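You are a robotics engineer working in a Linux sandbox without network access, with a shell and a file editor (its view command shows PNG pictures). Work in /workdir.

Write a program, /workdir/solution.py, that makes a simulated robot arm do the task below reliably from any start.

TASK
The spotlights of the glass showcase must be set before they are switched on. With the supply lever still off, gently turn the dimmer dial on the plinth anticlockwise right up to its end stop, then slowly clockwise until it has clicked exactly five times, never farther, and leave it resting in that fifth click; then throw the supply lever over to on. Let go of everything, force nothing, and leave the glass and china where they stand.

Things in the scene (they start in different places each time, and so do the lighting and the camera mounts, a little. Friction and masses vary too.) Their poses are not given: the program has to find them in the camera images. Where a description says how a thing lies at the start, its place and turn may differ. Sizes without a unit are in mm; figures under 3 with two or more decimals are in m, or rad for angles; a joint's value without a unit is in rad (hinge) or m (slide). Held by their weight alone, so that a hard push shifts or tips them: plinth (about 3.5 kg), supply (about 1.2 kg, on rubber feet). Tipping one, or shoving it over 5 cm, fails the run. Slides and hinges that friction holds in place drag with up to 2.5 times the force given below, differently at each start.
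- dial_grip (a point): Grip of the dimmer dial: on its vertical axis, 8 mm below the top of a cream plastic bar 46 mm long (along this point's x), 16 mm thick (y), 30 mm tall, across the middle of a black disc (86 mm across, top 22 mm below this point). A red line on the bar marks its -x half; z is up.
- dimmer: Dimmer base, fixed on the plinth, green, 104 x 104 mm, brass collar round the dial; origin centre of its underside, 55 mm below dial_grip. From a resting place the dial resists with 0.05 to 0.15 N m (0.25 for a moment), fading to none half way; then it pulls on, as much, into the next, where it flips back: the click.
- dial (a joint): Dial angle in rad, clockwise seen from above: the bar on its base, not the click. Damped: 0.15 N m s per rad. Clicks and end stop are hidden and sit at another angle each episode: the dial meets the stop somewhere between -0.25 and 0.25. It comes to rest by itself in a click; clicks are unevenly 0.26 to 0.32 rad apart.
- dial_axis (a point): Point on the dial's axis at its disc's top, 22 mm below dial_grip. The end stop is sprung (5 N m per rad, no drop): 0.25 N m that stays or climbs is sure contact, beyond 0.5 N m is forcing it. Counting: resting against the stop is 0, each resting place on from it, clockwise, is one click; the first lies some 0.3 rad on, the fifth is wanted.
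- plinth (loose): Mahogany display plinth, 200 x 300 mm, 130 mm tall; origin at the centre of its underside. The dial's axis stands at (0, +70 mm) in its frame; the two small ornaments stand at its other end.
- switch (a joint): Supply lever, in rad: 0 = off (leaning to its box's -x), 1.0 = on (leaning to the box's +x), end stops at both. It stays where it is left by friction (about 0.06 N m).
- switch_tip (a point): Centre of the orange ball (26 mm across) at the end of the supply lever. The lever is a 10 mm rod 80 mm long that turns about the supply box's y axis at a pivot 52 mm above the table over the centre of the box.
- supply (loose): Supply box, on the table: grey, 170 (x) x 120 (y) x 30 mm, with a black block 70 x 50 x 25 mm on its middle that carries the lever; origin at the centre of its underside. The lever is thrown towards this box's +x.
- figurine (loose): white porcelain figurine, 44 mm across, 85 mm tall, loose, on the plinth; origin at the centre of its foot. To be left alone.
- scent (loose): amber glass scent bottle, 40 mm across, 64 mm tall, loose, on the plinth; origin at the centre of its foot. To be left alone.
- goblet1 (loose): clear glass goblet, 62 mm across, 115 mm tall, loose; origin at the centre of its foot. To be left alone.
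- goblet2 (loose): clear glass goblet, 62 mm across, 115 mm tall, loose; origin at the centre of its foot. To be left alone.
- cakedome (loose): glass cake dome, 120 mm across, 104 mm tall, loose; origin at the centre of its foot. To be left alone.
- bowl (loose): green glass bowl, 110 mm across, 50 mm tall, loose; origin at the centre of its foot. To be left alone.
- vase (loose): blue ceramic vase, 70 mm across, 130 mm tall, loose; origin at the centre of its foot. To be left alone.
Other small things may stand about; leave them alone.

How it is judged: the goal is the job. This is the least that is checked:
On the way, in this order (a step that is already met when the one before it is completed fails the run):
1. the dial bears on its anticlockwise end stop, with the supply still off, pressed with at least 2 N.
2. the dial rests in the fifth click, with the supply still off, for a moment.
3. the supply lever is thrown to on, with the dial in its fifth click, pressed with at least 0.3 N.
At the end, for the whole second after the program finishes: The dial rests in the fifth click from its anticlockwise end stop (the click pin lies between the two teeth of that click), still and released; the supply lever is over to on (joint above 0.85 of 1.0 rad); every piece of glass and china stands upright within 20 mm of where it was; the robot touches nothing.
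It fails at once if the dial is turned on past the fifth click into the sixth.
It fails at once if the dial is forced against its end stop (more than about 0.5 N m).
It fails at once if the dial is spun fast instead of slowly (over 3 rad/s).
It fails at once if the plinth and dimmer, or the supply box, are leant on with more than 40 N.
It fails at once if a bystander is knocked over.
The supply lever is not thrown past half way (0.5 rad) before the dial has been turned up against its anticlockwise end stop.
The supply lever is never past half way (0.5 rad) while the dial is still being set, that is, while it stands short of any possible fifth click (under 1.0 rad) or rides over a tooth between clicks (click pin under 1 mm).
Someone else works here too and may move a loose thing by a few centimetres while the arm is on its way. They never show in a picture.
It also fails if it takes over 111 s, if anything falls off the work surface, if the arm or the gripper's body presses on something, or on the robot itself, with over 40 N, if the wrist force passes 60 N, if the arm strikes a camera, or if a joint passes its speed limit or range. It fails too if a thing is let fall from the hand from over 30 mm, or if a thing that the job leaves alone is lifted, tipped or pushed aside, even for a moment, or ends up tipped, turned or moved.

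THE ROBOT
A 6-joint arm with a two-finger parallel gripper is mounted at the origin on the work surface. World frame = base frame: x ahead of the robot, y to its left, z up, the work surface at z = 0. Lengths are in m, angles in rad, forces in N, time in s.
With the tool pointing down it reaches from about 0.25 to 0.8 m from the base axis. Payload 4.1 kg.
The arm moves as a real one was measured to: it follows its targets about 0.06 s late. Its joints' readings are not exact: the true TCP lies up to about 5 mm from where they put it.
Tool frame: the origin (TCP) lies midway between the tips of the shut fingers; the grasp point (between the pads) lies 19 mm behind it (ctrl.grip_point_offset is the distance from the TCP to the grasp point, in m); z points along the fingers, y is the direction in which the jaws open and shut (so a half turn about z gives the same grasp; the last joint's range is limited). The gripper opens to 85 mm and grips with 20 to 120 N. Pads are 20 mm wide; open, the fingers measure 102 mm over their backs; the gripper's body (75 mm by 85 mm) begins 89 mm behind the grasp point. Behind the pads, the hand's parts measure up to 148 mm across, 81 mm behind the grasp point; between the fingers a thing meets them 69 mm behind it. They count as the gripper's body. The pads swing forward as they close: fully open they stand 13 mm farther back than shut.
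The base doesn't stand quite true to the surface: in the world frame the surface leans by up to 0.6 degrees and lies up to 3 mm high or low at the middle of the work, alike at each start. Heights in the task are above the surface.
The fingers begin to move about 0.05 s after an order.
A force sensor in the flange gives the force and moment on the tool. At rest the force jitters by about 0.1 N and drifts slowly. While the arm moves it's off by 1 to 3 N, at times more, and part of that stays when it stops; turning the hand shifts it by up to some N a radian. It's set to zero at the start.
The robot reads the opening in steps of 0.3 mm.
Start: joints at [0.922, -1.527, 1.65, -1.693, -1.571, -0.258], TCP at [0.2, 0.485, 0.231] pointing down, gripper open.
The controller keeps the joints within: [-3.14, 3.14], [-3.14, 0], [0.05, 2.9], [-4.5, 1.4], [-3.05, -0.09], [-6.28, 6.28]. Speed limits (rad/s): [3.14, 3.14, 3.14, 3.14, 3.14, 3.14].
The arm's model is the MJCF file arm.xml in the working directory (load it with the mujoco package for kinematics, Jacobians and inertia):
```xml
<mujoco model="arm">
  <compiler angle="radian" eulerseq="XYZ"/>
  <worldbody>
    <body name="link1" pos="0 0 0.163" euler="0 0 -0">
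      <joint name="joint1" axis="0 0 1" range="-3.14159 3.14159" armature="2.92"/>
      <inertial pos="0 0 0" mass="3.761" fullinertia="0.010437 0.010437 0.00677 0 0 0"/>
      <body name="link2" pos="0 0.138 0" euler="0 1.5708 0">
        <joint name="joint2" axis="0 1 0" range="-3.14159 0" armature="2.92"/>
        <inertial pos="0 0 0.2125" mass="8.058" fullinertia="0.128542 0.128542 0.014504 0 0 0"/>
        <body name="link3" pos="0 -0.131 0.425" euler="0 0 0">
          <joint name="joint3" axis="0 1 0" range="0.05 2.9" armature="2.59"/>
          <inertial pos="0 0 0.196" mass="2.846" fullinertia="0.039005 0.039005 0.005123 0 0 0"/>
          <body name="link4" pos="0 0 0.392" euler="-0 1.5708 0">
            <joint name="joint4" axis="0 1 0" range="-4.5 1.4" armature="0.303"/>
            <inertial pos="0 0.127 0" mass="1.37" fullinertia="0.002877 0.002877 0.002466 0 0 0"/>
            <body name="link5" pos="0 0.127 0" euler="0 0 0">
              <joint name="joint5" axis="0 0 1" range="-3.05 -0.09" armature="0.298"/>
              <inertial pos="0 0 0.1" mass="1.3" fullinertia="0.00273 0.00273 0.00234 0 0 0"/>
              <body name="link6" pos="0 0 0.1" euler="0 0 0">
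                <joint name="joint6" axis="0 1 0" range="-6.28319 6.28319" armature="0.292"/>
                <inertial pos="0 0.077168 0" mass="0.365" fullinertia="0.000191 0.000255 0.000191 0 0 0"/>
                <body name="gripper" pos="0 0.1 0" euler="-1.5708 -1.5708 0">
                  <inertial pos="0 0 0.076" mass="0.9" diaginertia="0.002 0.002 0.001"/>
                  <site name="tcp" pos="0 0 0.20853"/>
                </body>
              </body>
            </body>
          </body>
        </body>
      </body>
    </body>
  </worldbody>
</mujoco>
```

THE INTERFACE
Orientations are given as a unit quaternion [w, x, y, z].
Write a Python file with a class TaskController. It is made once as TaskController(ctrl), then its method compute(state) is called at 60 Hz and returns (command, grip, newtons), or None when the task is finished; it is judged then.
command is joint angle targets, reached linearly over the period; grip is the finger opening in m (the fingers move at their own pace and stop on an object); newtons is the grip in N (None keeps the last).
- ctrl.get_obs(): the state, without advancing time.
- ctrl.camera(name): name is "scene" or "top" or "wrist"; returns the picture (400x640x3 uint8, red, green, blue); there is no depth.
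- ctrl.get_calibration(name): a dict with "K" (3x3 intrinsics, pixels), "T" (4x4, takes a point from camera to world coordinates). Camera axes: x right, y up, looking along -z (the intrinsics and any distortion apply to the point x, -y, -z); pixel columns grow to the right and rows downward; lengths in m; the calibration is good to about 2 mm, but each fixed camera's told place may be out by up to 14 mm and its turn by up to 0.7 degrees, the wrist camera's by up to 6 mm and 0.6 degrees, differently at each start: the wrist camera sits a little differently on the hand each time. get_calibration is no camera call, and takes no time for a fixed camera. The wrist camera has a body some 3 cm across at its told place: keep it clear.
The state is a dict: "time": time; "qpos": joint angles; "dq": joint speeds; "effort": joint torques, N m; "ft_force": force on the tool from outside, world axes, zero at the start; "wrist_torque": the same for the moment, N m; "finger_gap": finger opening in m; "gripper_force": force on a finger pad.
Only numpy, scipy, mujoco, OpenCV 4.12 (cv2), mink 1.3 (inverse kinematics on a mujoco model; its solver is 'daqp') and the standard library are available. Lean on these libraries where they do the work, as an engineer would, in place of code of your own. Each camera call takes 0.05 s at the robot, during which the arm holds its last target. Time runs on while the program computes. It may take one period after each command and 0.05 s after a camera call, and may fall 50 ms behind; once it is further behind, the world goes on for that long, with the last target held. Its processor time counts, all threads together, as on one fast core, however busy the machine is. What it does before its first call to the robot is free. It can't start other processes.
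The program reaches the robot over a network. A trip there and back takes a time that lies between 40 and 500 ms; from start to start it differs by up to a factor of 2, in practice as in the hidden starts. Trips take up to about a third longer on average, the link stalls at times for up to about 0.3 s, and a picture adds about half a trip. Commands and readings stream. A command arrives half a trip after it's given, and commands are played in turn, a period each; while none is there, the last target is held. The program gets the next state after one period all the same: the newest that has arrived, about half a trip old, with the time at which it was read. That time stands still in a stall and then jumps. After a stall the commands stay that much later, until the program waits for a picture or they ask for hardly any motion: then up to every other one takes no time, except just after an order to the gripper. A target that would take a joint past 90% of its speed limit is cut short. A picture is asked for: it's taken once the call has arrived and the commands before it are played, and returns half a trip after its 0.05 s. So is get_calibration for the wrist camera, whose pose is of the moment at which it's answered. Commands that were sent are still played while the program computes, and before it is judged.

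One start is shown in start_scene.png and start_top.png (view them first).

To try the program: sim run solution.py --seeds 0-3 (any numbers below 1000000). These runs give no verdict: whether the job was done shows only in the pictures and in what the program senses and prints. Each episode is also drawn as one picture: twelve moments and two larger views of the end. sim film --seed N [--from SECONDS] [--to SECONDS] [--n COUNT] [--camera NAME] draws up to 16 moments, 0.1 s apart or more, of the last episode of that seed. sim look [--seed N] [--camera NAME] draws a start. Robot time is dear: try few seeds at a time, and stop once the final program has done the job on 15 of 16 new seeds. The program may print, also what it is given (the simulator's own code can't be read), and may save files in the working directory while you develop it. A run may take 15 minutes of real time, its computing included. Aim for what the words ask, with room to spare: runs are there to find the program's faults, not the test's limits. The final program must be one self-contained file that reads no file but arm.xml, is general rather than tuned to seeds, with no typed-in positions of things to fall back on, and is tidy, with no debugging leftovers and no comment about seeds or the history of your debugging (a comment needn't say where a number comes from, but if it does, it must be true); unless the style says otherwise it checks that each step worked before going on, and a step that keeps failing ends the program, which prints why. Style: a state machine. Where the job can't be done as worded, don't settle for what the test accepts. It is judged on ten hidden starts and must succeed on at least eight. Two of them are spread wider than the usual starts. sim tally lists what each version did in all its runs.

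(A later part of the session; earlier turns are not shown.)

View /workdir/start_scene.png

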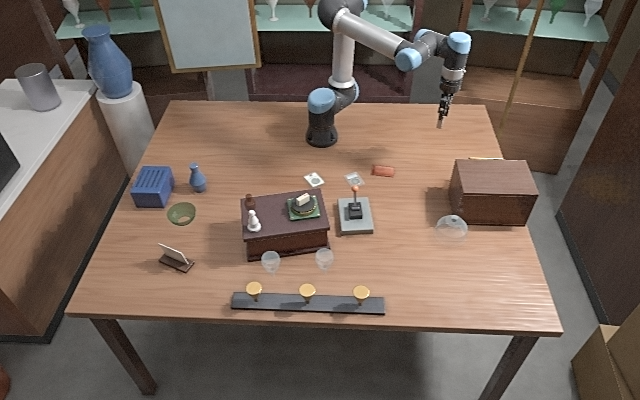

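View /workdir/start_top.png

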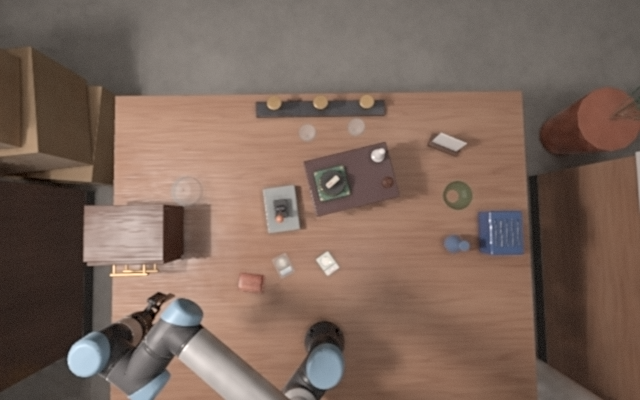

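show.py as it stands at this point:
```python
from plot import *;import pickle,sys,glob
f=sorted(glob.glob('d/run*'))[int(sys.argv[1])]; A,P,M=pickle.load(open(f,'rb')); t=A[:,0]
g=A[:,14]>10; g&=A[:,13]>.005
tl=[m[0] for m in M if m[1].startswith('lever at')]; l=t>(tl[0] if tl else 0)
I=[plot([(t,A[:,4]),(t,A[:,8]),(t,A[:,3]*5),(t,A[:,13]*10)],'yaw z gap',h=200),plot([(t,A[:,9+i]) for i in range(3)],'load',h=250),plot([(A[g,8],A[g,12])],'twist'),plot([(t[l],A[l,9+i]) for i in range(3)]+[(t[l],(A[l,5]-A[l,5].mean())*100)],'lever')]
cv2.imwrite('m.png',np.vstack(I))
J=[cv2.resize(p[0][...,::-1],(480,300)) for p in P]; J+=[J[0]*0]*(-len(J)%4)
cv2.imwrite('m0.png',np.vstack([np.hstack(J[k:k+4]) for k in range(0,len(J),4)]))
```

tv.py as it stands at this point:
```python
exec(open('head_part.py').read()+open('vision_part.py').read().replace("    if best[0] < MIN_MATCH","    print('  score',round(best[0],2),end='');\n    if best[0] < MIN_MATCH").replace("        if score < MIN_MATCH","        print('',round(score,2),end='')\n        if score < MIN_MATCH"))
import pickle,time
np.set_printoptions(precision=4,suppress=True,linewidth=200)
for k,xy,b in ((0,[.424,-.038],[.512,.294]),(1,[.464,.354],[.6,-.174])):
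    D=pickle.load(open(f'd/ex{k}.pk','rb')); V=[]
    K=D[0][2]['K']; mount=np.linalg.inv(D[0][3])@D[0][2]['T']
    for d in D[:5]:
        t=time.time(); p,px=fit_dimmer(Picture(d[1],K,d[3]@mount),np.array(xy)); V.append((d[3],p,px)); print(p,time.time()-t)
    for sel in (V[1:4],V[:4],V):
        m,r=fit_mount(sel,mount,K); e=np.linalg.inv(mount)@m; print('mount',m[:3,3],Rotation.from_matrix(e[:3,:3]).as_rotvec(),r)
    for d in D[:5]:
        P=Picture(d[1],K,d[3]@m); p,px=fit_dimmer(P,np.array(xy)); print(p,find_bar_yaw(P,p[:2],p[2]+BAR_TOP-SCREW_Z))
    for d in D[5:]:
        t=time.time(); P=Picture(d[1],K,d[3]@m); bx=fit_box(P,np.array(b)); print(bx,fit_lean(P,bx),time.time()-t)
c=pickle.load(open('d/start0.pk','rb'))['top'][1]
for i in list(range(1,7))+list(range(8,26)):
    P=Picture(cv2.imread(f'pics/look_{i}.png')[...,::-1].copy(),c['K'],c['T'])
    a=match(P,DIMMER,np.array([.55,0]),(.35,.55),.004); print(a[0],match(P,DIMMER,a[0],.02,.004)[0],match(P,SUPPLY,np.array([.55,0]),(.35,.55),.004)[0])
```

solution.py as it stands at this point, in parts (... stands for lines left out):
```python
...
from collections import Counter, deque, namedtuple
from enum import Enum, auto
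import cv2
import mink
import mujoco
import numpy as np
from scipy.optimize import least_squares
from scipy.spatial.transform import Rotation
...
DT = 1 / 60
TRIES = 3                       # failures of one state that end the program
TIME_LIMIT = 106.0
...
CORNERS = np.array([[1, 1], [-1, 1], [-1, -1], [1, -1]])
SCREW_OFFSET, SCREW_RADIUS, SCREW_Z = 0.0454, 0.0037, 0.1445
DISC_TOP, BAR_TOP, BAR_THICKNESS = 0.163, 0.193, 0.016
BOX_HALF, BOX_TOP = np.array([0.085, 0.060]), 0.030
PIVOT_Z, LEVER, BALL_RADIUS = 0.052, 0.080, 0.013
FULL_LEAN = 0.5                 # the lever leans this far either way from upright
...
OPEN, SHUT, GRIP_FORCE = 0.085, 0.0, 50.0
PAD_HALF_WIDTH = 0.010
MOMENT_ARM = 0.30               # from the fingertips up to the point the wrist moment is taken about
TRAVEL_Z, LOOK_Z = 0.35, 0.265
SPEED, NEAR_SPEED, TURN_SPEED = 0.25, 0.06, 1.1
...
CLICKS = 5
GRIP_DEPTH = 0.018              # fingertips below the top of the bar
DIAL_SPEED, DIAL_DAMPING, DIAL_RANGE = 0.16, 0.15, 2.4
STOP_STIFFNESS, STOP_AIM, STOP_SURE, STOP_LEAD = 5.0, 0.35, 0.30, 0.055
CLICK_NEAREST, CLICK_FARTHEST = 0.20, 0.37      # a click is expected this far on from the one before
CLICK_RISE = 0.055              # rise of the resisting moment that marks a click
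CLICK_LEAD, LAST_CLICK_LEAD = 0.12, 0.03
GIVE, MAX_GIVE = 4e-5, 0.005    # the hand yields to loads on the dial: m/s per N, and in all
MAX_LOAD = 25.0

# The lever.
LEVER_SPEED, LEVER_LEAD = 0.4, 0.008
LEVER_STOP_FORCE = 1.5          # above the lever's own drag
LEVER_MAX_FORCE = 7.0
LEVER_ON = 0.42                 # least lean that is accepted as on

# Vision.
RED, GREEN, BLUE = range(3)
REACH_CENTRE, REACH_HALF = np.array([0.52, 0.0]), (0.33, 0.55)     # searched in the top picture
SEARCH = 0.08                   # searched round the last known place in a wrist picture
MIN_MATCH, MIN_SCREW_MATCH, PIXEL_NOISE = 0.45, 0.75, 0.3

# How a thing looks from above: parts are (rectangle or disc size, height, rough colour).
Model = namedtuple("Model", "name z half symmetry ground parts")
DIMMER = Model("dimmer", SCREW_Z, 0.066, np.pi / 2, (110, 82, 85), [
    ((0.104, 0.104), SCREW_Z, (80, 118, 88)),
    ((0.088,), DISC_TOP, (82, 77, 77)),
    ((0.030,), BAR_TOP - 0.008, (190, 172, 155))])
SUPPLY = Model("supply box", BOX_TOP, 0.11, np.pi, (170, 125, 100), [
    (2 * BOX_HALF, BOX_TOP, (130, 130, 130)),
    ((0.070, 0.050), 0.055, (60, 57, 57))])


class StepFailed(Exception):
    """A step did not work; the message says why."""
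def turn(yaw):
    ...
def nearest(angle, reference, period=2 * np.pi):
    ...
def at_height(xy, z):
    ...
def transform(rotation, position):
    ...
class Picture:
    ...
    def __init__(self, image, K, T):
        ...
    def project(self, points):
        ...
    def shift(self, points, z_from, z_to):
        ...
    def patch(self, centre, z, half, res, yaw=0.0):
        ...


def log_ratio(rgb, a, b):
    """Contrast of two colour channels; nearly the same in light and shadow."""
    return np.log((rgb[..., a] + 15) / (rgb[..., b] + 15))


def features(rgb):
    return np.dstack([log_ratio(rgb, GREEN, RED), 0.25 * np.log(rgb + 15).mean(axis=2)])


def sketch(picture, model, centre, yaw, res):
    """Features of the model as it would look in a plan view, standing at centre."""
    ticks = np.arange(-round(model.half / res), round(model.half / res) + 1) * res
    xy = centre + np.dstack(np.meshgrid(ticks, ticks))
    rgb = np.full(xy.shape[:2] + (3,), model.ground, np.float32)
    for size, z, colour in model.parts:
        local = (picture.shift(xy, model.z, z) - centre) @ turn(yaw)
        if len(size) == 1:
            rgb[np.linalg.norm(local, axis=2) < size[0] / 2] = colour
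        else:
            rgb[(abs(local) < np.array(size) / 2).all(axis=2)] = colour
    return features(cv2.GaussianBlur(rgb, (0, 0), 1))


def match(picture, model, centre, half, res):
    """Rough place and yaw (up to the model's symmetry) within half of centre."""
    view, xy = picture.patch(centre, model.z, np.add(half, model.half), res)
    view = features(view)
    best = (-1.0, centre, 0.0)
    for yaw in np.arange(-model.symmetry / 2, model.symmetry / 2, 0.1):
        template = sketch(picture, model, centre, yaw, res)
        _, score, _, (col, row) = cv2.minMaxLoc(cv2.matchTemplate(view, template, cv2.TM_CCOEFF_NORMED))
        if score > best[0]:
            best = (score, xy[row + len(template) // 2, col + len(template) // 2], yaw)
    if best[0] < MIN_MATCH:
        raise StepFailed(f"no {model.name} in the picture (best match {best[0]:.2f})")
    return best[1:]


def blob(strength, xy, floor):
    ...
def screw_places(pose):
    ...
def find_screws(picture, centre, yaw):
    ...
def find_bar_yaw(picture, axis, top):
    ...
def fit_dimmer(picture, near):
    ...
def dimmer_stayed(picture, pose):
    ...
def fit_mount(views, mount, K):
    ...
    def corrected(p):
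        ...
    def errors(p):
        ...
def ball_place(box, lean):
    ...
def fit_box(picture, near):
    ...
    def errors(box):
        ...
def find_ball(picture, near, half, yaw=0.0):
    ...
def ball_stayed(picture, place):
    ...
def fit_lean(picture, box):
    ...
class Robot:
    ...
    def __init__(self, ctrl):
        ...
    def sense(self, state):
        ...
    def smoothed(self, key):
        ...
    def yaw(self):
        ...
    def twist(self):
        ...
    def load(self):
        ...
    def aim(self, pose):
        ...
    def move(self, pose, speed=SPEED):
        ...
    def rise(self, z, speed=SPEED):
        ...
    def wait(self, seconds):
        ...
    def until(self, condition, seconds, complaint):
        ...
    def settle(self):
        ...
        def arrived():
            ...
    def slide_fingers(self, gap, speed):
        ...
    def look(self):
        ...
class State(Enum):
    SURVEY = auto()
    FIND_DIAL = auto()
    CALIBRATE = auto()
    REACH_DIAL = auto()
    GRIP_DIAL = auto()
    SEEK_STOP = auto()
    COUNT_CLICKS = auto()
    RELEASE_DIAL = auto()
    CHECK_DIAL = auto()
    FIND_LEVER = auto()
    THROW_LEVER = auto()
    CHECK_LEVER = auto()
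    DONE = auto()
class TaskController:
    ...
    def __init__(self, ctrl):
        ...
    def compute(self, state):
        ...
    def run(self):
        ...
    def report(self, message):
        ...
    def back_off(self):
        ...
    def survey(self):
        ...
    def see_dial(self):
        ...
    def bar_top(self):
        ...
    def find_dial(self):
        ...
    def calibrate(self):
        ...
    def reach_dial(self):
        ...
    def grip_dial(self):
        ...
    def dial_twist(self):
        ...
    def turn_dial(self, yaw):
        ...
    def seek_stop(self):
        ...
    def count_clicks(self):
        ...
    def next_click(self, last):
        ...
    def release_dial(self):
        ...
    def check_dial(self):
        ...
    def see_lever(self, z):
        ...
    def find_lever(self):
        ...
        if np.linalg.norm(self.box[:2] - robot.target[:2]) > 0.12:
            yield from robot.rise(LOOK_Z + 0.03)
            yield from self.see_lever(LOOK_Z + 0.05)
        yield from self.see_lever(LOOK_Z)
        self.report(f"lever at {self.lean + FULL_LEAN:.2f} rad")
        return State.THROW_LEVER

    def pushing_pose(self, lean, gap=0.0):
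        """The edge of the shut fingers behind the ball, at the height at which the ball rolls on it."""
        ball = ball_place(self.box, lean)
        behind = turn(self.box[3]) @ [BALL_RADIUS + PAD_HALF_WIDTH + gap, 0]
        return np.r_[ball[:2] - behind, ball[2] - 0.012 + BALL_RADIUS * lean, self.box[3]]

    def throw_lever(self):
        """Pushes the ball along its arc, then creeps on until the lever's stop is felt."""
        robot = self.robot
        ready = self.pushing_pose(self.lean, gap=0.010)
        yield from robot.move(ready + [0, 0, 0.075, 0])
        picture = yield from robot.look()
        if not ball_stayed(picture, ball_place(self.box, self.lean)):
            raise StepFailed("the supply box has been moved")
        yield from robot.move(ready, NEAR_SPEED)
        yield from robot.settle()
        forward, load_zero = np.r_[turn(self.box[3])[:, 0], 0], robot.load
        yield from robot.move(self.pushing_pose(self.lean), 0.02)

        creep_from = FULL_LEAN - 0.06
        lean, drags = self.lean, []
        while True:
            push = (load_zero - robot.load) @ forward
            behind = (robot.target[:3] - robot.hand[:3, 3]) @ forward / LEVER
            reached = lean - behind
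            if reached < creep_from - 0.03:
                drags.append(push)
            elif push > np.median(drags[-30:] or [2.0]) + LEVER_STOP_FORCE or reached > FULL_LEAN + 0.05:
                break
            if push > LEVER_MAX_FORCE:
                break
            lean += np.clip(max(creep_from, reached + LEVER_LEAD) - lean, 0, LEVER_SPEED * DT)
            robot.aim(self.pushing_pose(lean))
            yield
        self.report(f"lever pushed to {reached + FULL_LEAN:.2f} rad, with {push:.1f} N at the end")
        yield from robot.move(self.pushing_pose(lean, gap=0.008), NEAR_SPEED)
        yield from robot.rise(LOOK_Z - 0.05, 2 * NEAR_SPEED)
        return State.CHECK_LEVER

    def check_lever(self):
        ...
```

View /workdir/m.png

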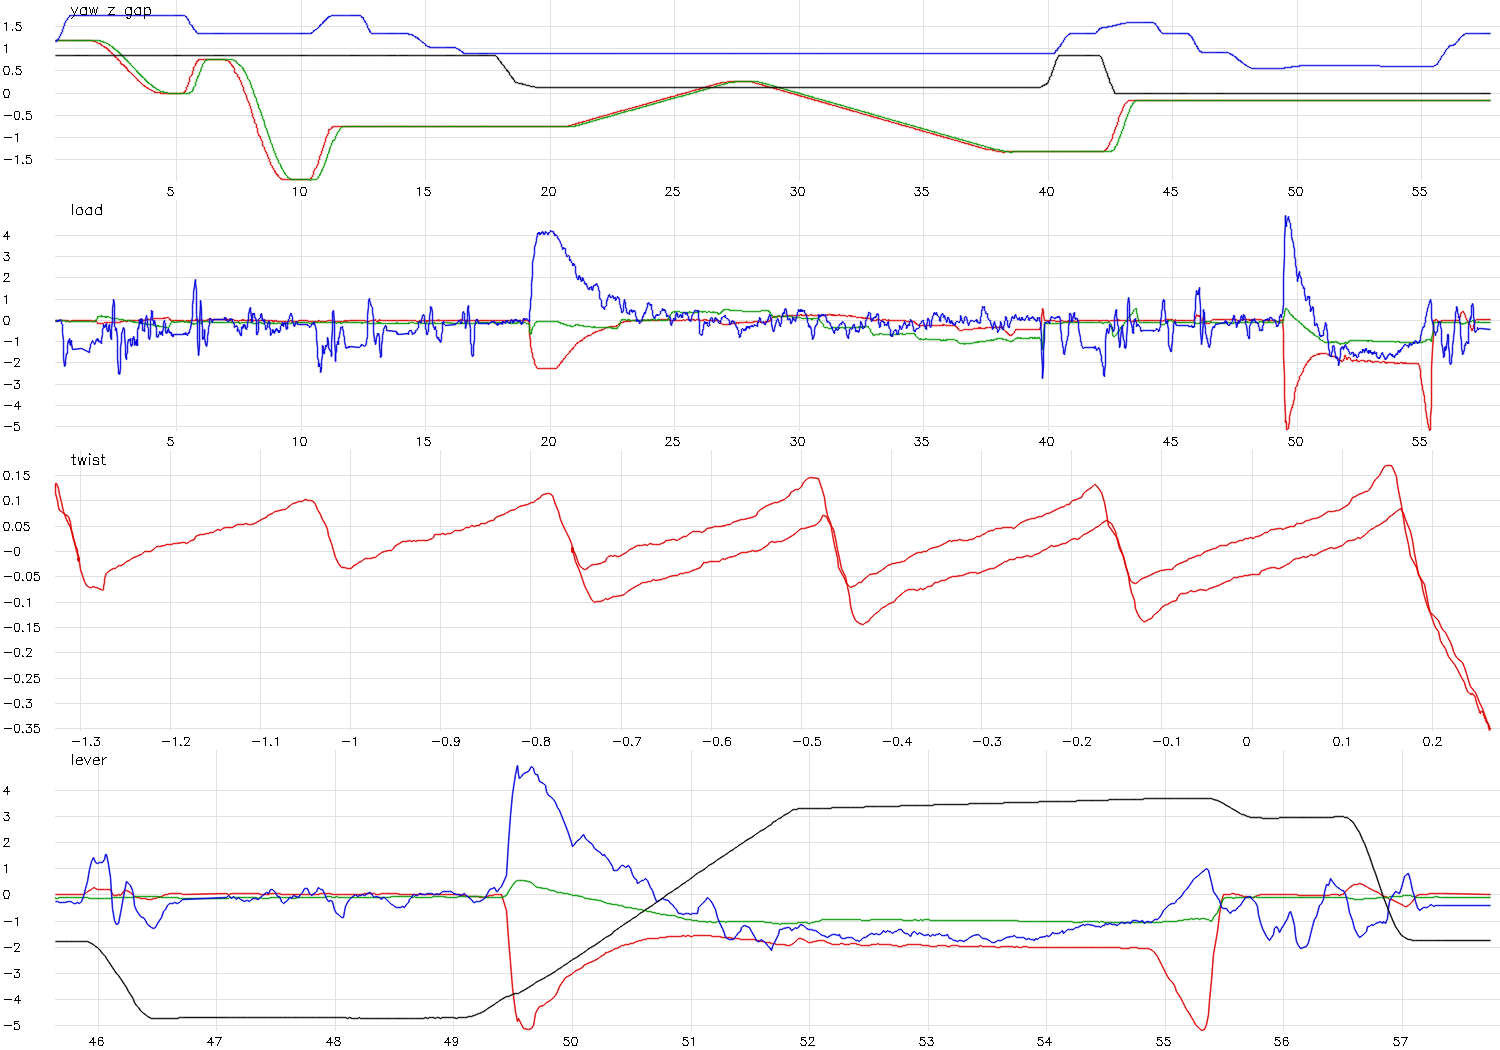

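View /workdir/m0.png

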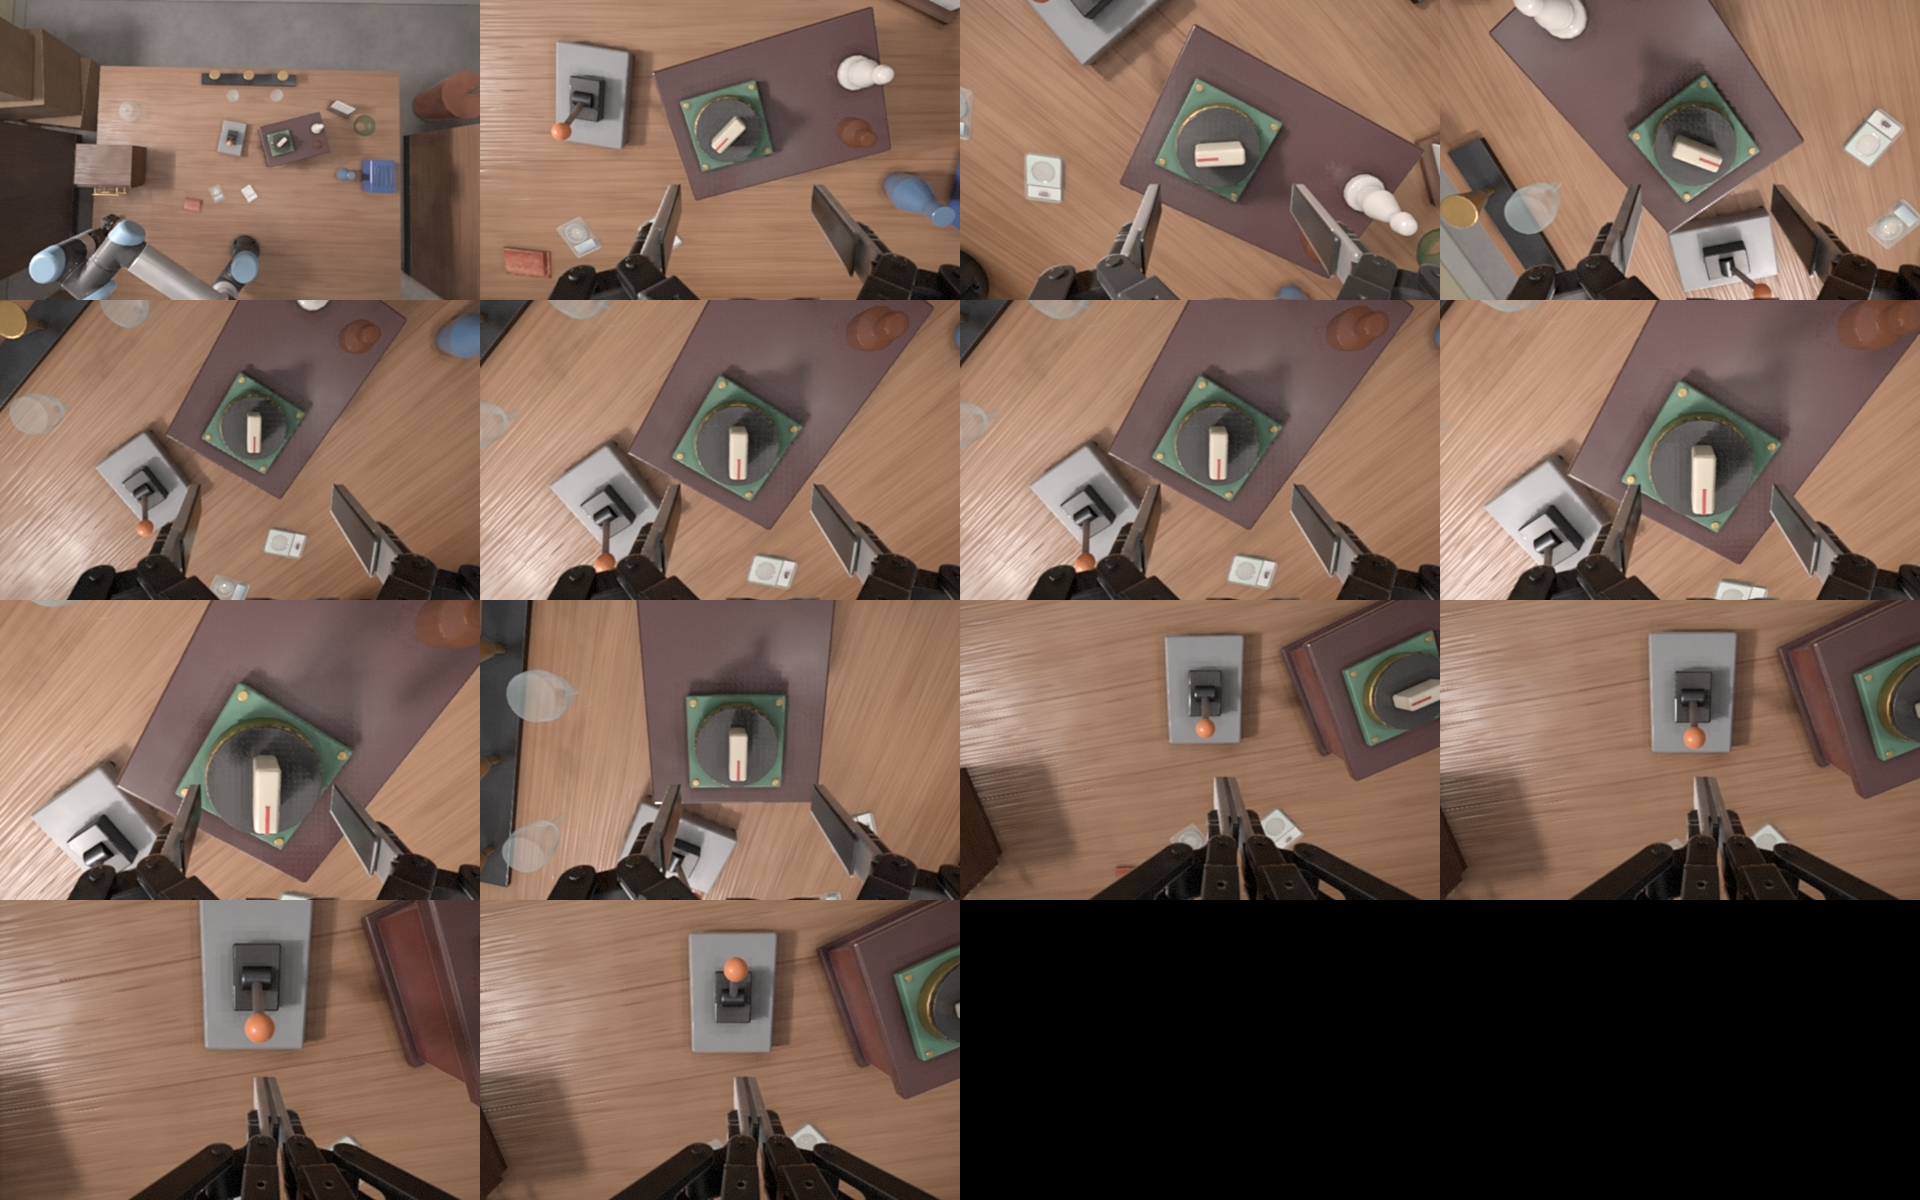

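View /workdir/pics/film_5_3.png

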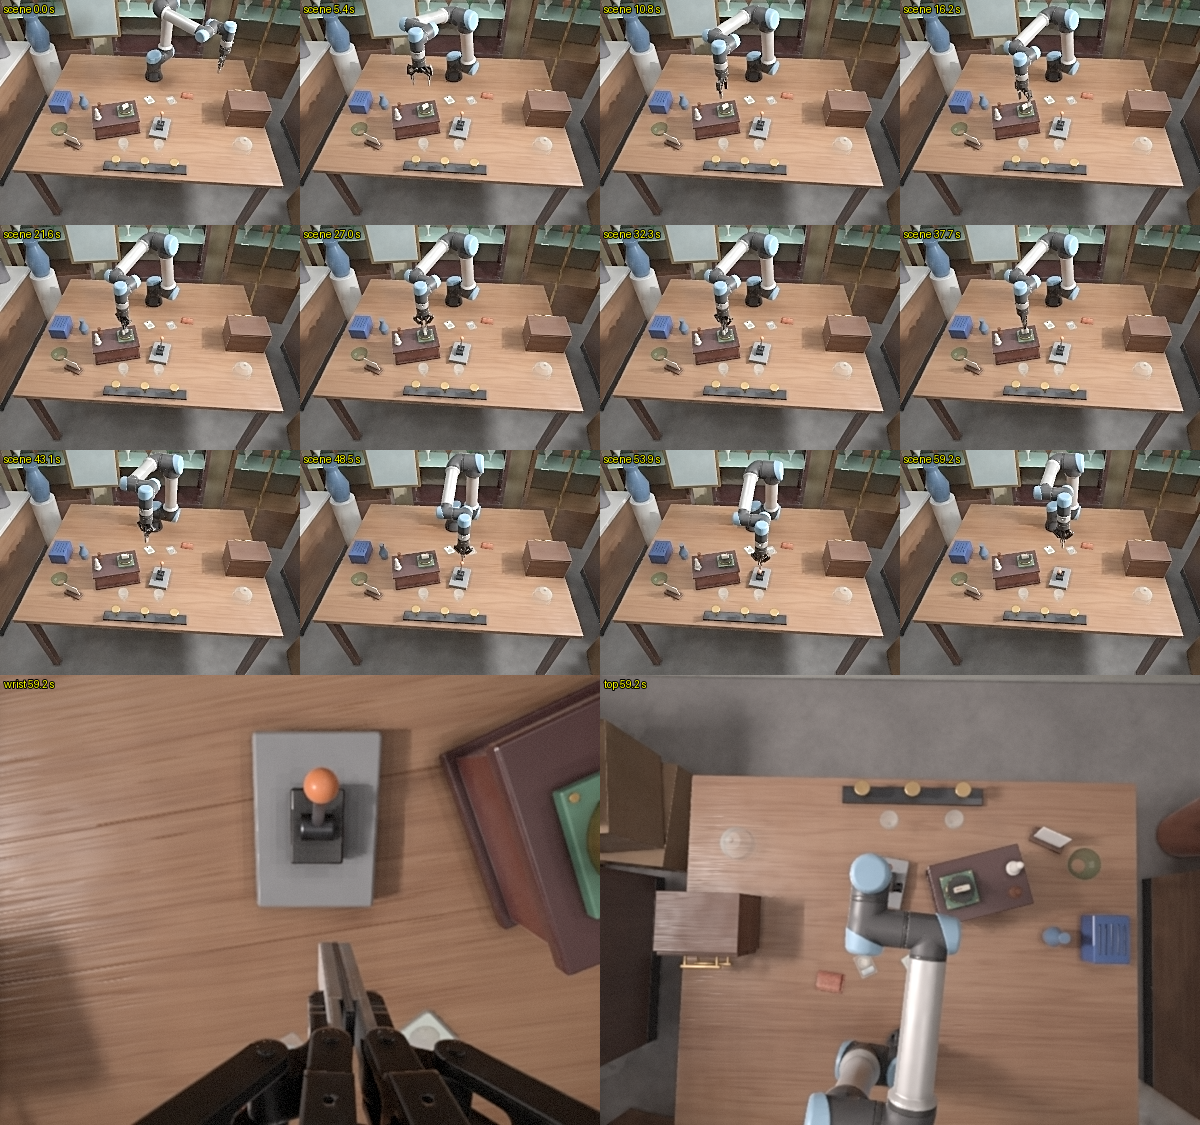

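```bash
cd /workdir; sim film --seed 3 --from 48.5 --to 55.3 --n 6 --camera wrist
cat > tv3.py <<'E'
exec(open('head_part.py').read()+open('vision_part.py').read())
import pickle
c=pickle.load(open('d/start0.pk','rb'))['top'][1]
Ps=[Picture(cv2.imread(f'pics/look_{i}.png')[...,::-1].copy(),c['K'],c['T']) for i in list(range(1,7))+list(range(8,26))]
def sc(P,model):
    view,xy=P.patch(REACH_CENTRE,model.z,np.add(REACH_HALF,model.half),.004); f=features(view)
    R=np.max([cv2.matchTemplate(f,sketch(P,model,REACH_CENTRE,y,.004),cv2.TM_CCOEFF_NORMED) for y in np.arange(-model.symmetry/2,model.symmetry/2,.1)],0)
    _,v,_,p=cv2.minMaxLoc(R); cv2.circle(R,p,20,0,-1); return v,R.max()
for w in (.25,.15,.08):
    features=lambda rgb:np.dstack([log_ratio(rgb,GREEN,RED),w*np.log(rgb+15).mean(axis=2)])
    for m in (DIMMER,SUPPLY):
        S=np.array([sc(P,m) for P in Ps]); print(w,m.name,S[:,0].min(),S[:,1].max(),(S[:,0]-S[:,1]).min())
E
python tv3.py
```

```text
picture: /workdir/pics/part_0_3.png
0.25 dimmer 0.5909197330474854 0.5414274334907532 0.10795694589614868
0.25 supply box 0.8079915642738342 0.6974528431892395 0.13367313146591187
0.15 dimmer 0.7385881543159485 0.5881158113479614 0.18799889087677002
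0.15 supply box 0.8692484498023987 0.7803081274032593 0.11808401346206665
0.08 dimmer 0.8438329696655273 0.6354008913040161 0.240001380443573
0.08 supply box 0.8969185948371887 0.8211749196052551 0.10290026664733887
```

View /workdir/pics/part_0_3.png

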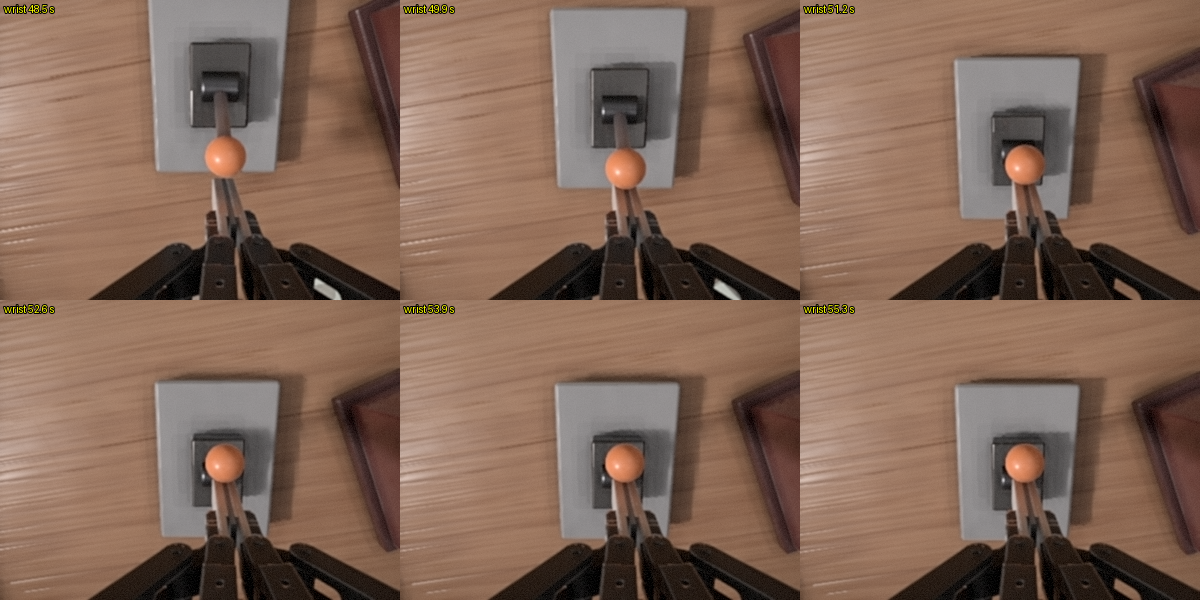

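```bash
cd /workdir; python - <<'E'
s=open('solution.py').read()
def rep(a,b):
    global s
    assert s.count(a)==1,a
    s=s.replace(a,b)
rep('''def features(rgb):
    return np.dstack([log_ratio(rgb, GREEN, RED), 0.25 * np.log(rgb + 15).mean(axis=2)])''','''def features(rgb, model):
    return np.dstack([log_ratio(rgb, GREEN, RED), model.shade_weight * np.log(rgb + 15).mean(axis=2)])''')
rep("features(cv2.GaussianBlur(rgb, (0, 0), 1))","features(cv2.GaussianBlur(rgb, (0, 0), 1), model)")
rep("view = features(view)","view = features(view, model)")
rep("symmetry ground parts","symmetry shade_weight ground parts")
rep("np.pi / 2, (110","np.pi / 2, 0.08, (110")
rep("np.pi, (170","np.pi, 0.2, (170")
rep("= 0.45, 0.75, 0.3","= 0.55, 0.75, 0.3")
rep("LEVER_SPEED, LEVER_LEAD = 0.4, 0.008","LEVER_SPEED, LEVER_LEAD = 0.3, 0.007\nRUN_UP = 0.14                   # the push starts this far back along the ball's arc")
rep('''    def pushing_pose(self, lean, gap=0.0):
        """The edge of the shut fingers behind the ball, at the height at which the ball rolls on it."""
        ball = ball_place(self.box, lean)
        behind = turn(self.box[3]) @ [BALL_RADIUS + PAD_HALF_WIDTH + gap, 0]
        return np.r_[ball[:2] - behind, ball[2] - 0.012 + BALL_RADIUS * lean, self.box[3]]
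''','''    def pushing_pose(self, lean, gap=0.0):
        """The edge of the shut fingers behind the ball.

        They rise and fall a little more than the ball rolling on them does, so friction helps the push.
        """
        ball = ball_place(self.box, lean)
        behind = turn(self.box[3]) @ [BALL_RADIUS + PAD_HALF_WIDTH + gap, 0]
        depth = 0.013 - BALL_RADIUS * lean - 0.25 * LEVER * (np.cos(lean) - np.cos(FULL_LEAN))
        return np.r_[ball[:2] - behind, ball[2] - depth, self.box[3]]
''')
rep('''        ready = self.pushing_pose(self.lean, gap=0.010)
        yield from robot.move(ready + [0, 0, 0.075, 0])''','''        lean = self.lean - RUN_UP
        ready = self.pushing_pose(lean)
        yield from robot.move([*ready[:2], ball_place(self.box, self.lean)[2] + 0.045, ready[3]])''')
rep('''        yield from robot.move(self.pushing_pose(self.lean), 0.02)

        creep_from = FULL_LEAN - 0.06
        lean, drags = self.lean, []
''','''        creep_from, drags = FULL_LEAN - 0.06, []
''')
open('solution.py','w').write(s)
E
cat solution.py dbg_tail.py > dbg.py; sim run dbg.py --seeds 4-7; python show.py -1
```

View /workdir/m.png

```text
seed 4: ran (53.99 s, 0.51 s of it while the program computed)
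  peaks (forces smoothed over 0.04 s; joint_speed as a share of its limit): {'wrist_N': 8.04, 'joint_speed': 0.53}
  printed:
    d/run001_3230.pk
    [ 12.0 s] wrist camera calibrated to 0.18 px
    [ 23.7 s] end stop after 0.72 rad, at 0.34 N m
    [ 26.5 s] click 1, 0.321 rad on
    [ 28.4 s] click 2, 0.313 rad on
    [ 30.3 s] click 3, 0.300 rad on
    [ 32.0 s] click 4, 0.267 rad on
    [ 33.8 s] click 5, 0.280 rad on
    [ 37.3 s] dial rests -0.001 rad from where click 5 was felt
    [ 41.5 s] lever at -0.01 rad
    [ 50.1 s] lever pushed to 0.99 rad, with 3.0 N at the end
    [ 52.5 s] lever is on, at 0.99 rad
    [ 52.5 s] done
    dimmer [ 0.6225  0.15    0.1426 -0.068 ] box [ 0.5105 -0.2925  0.0023 -0.5879] mount [ 0.085  -0.0186 -0.191 ]
seed 5: ran (56.4 s, 0.44 s of it while the program computed)
  peaks (forces smoothed over 0.04 s; joint_speed as a share of its limit): {'wrist_N': 6.77, 'joint_speed': 0.53}
  printed:
    d/run001_38.pk
    [ 13.0 s] wrist camera calibrated to 0.21 px
    [ 25.1 s] end stop after 0.73 rad, at 0.35 N m
    [ 27.9 s] click 1, 0.319 rad on
    [ 29.8 s] click 2, 0.315 rad on
    [ 31.7 s] click 3, 0.297 rad on
    [ 33.4 s] click 4, 0.264 rad on
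    [ 35.3 s] click 5, 0.279 rad on
    [ 39.0 s] dial rests +0.004 rad from where click 5 was felt
    [ 42.6 s] lever at 0.01 rad
    [ 52.1 s] lever pushed to 1.00 rad, with 2.9 N at the end
    [ 54.8 s] lever is on, at 1.00 rad
    [ 54.8 s] done
    dimmer [ 0.4457 -0.069   0.1446  0.0037] box [ 5.506e-01  1.445e-01  1.000e-04 -8.109e-01] mount [ 0.0828 -0.0182 -0.1885]
seed 6: ran (61.45 s, 0.42 s of it while the program computed)
  peaks (forces smoothed over 0.04 s; joint_speed as a share of its limit): {'wrist_N': 7.49, 'joint_speed': 0.53}
  printed:
    d/run001_2694.pk
    [ 12.1 s] wrist camera calibrated to 0.24 px
    [ 28.8 s] end stop after 1.28 rad, at 0.34 N m
    [ 31.8 s] click 1, 0.327 rad on
    [ 33.8 s] click 2, 0.313 rad on
    [ 35.6 s] click 3, 0.296 rad on
    [ 37.3 s] click 4, 0.269 rad on
    [ 39.2 s] click 5, 0.276 rad on
    [ 42.8 s] dial rests -0.005 rad from where click 5 was felt
    [ 47.5 s] lever at 0.01 rad
    [ 57.3 s] lever pushed to 0.99 rad, with 2.8 N at the end
    [ 59.9 s] lever is on, at 1.00 rad
    [ 59.9 s] done
    dimmer [0.4613 0.3175 0.1456 0.054 ] box [ 0.6615 -0.097   0.0052 -0.2919] mount [ 0.0855 -0.0203 -0.1849]
seed 7: ran (59.58 s, 0.45 s of it while the program computed)
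  peaks (forces smoothed over 0.04 s; joint_speed as a share of its limit): {'wrist_N': 7.88, 'joint_speed': 0.53}
  printed:
    d/run001_4868.pk
    [ 12.9 s] wrist camera calibrated to 0.26 px
    [ 28.4 s] end stop after 1.27 rad, at 0.34 N m
    [ 31.2 s] click 1, 0.319 rad on
    [ 33.1 s] click 2, 0.313 rad on
    [ 35.0 s] click 3, 0.297 rad on
    [ 36.6 s] click 4, 0.267 rad on
    [ 38.5 s] click 5, 0.280 rad on
    [ 41.9 s] dial rests -0.008 rad from where click 5 was felt
    [ 46.5 s] lever at 0.00 rad
    [ 55.6 s] lever pushed to 0.99 rad, with 2.8 N at the end
    [ 58.1 s] lever is on, at 1.00 rad
    [ 58.1 s] done
    dimmer [ 0.5711 -0.0474  0.1448 -0.3348] box [0.5445 0.2157 0.003  0.5305] mount [ 0.0855 -0.0162 -0.187 ]
seed 4 drawn, picture: /workdir/pics/film_9_4.png
seed 5 drawn, picture: /workdir/pics/film_9_5.png
seed 6 drawn, picture: /workdir/pics/film_9_6.png
seed 7 drawn, picture: /workdir/pics/film_9_7.png
4 run
```

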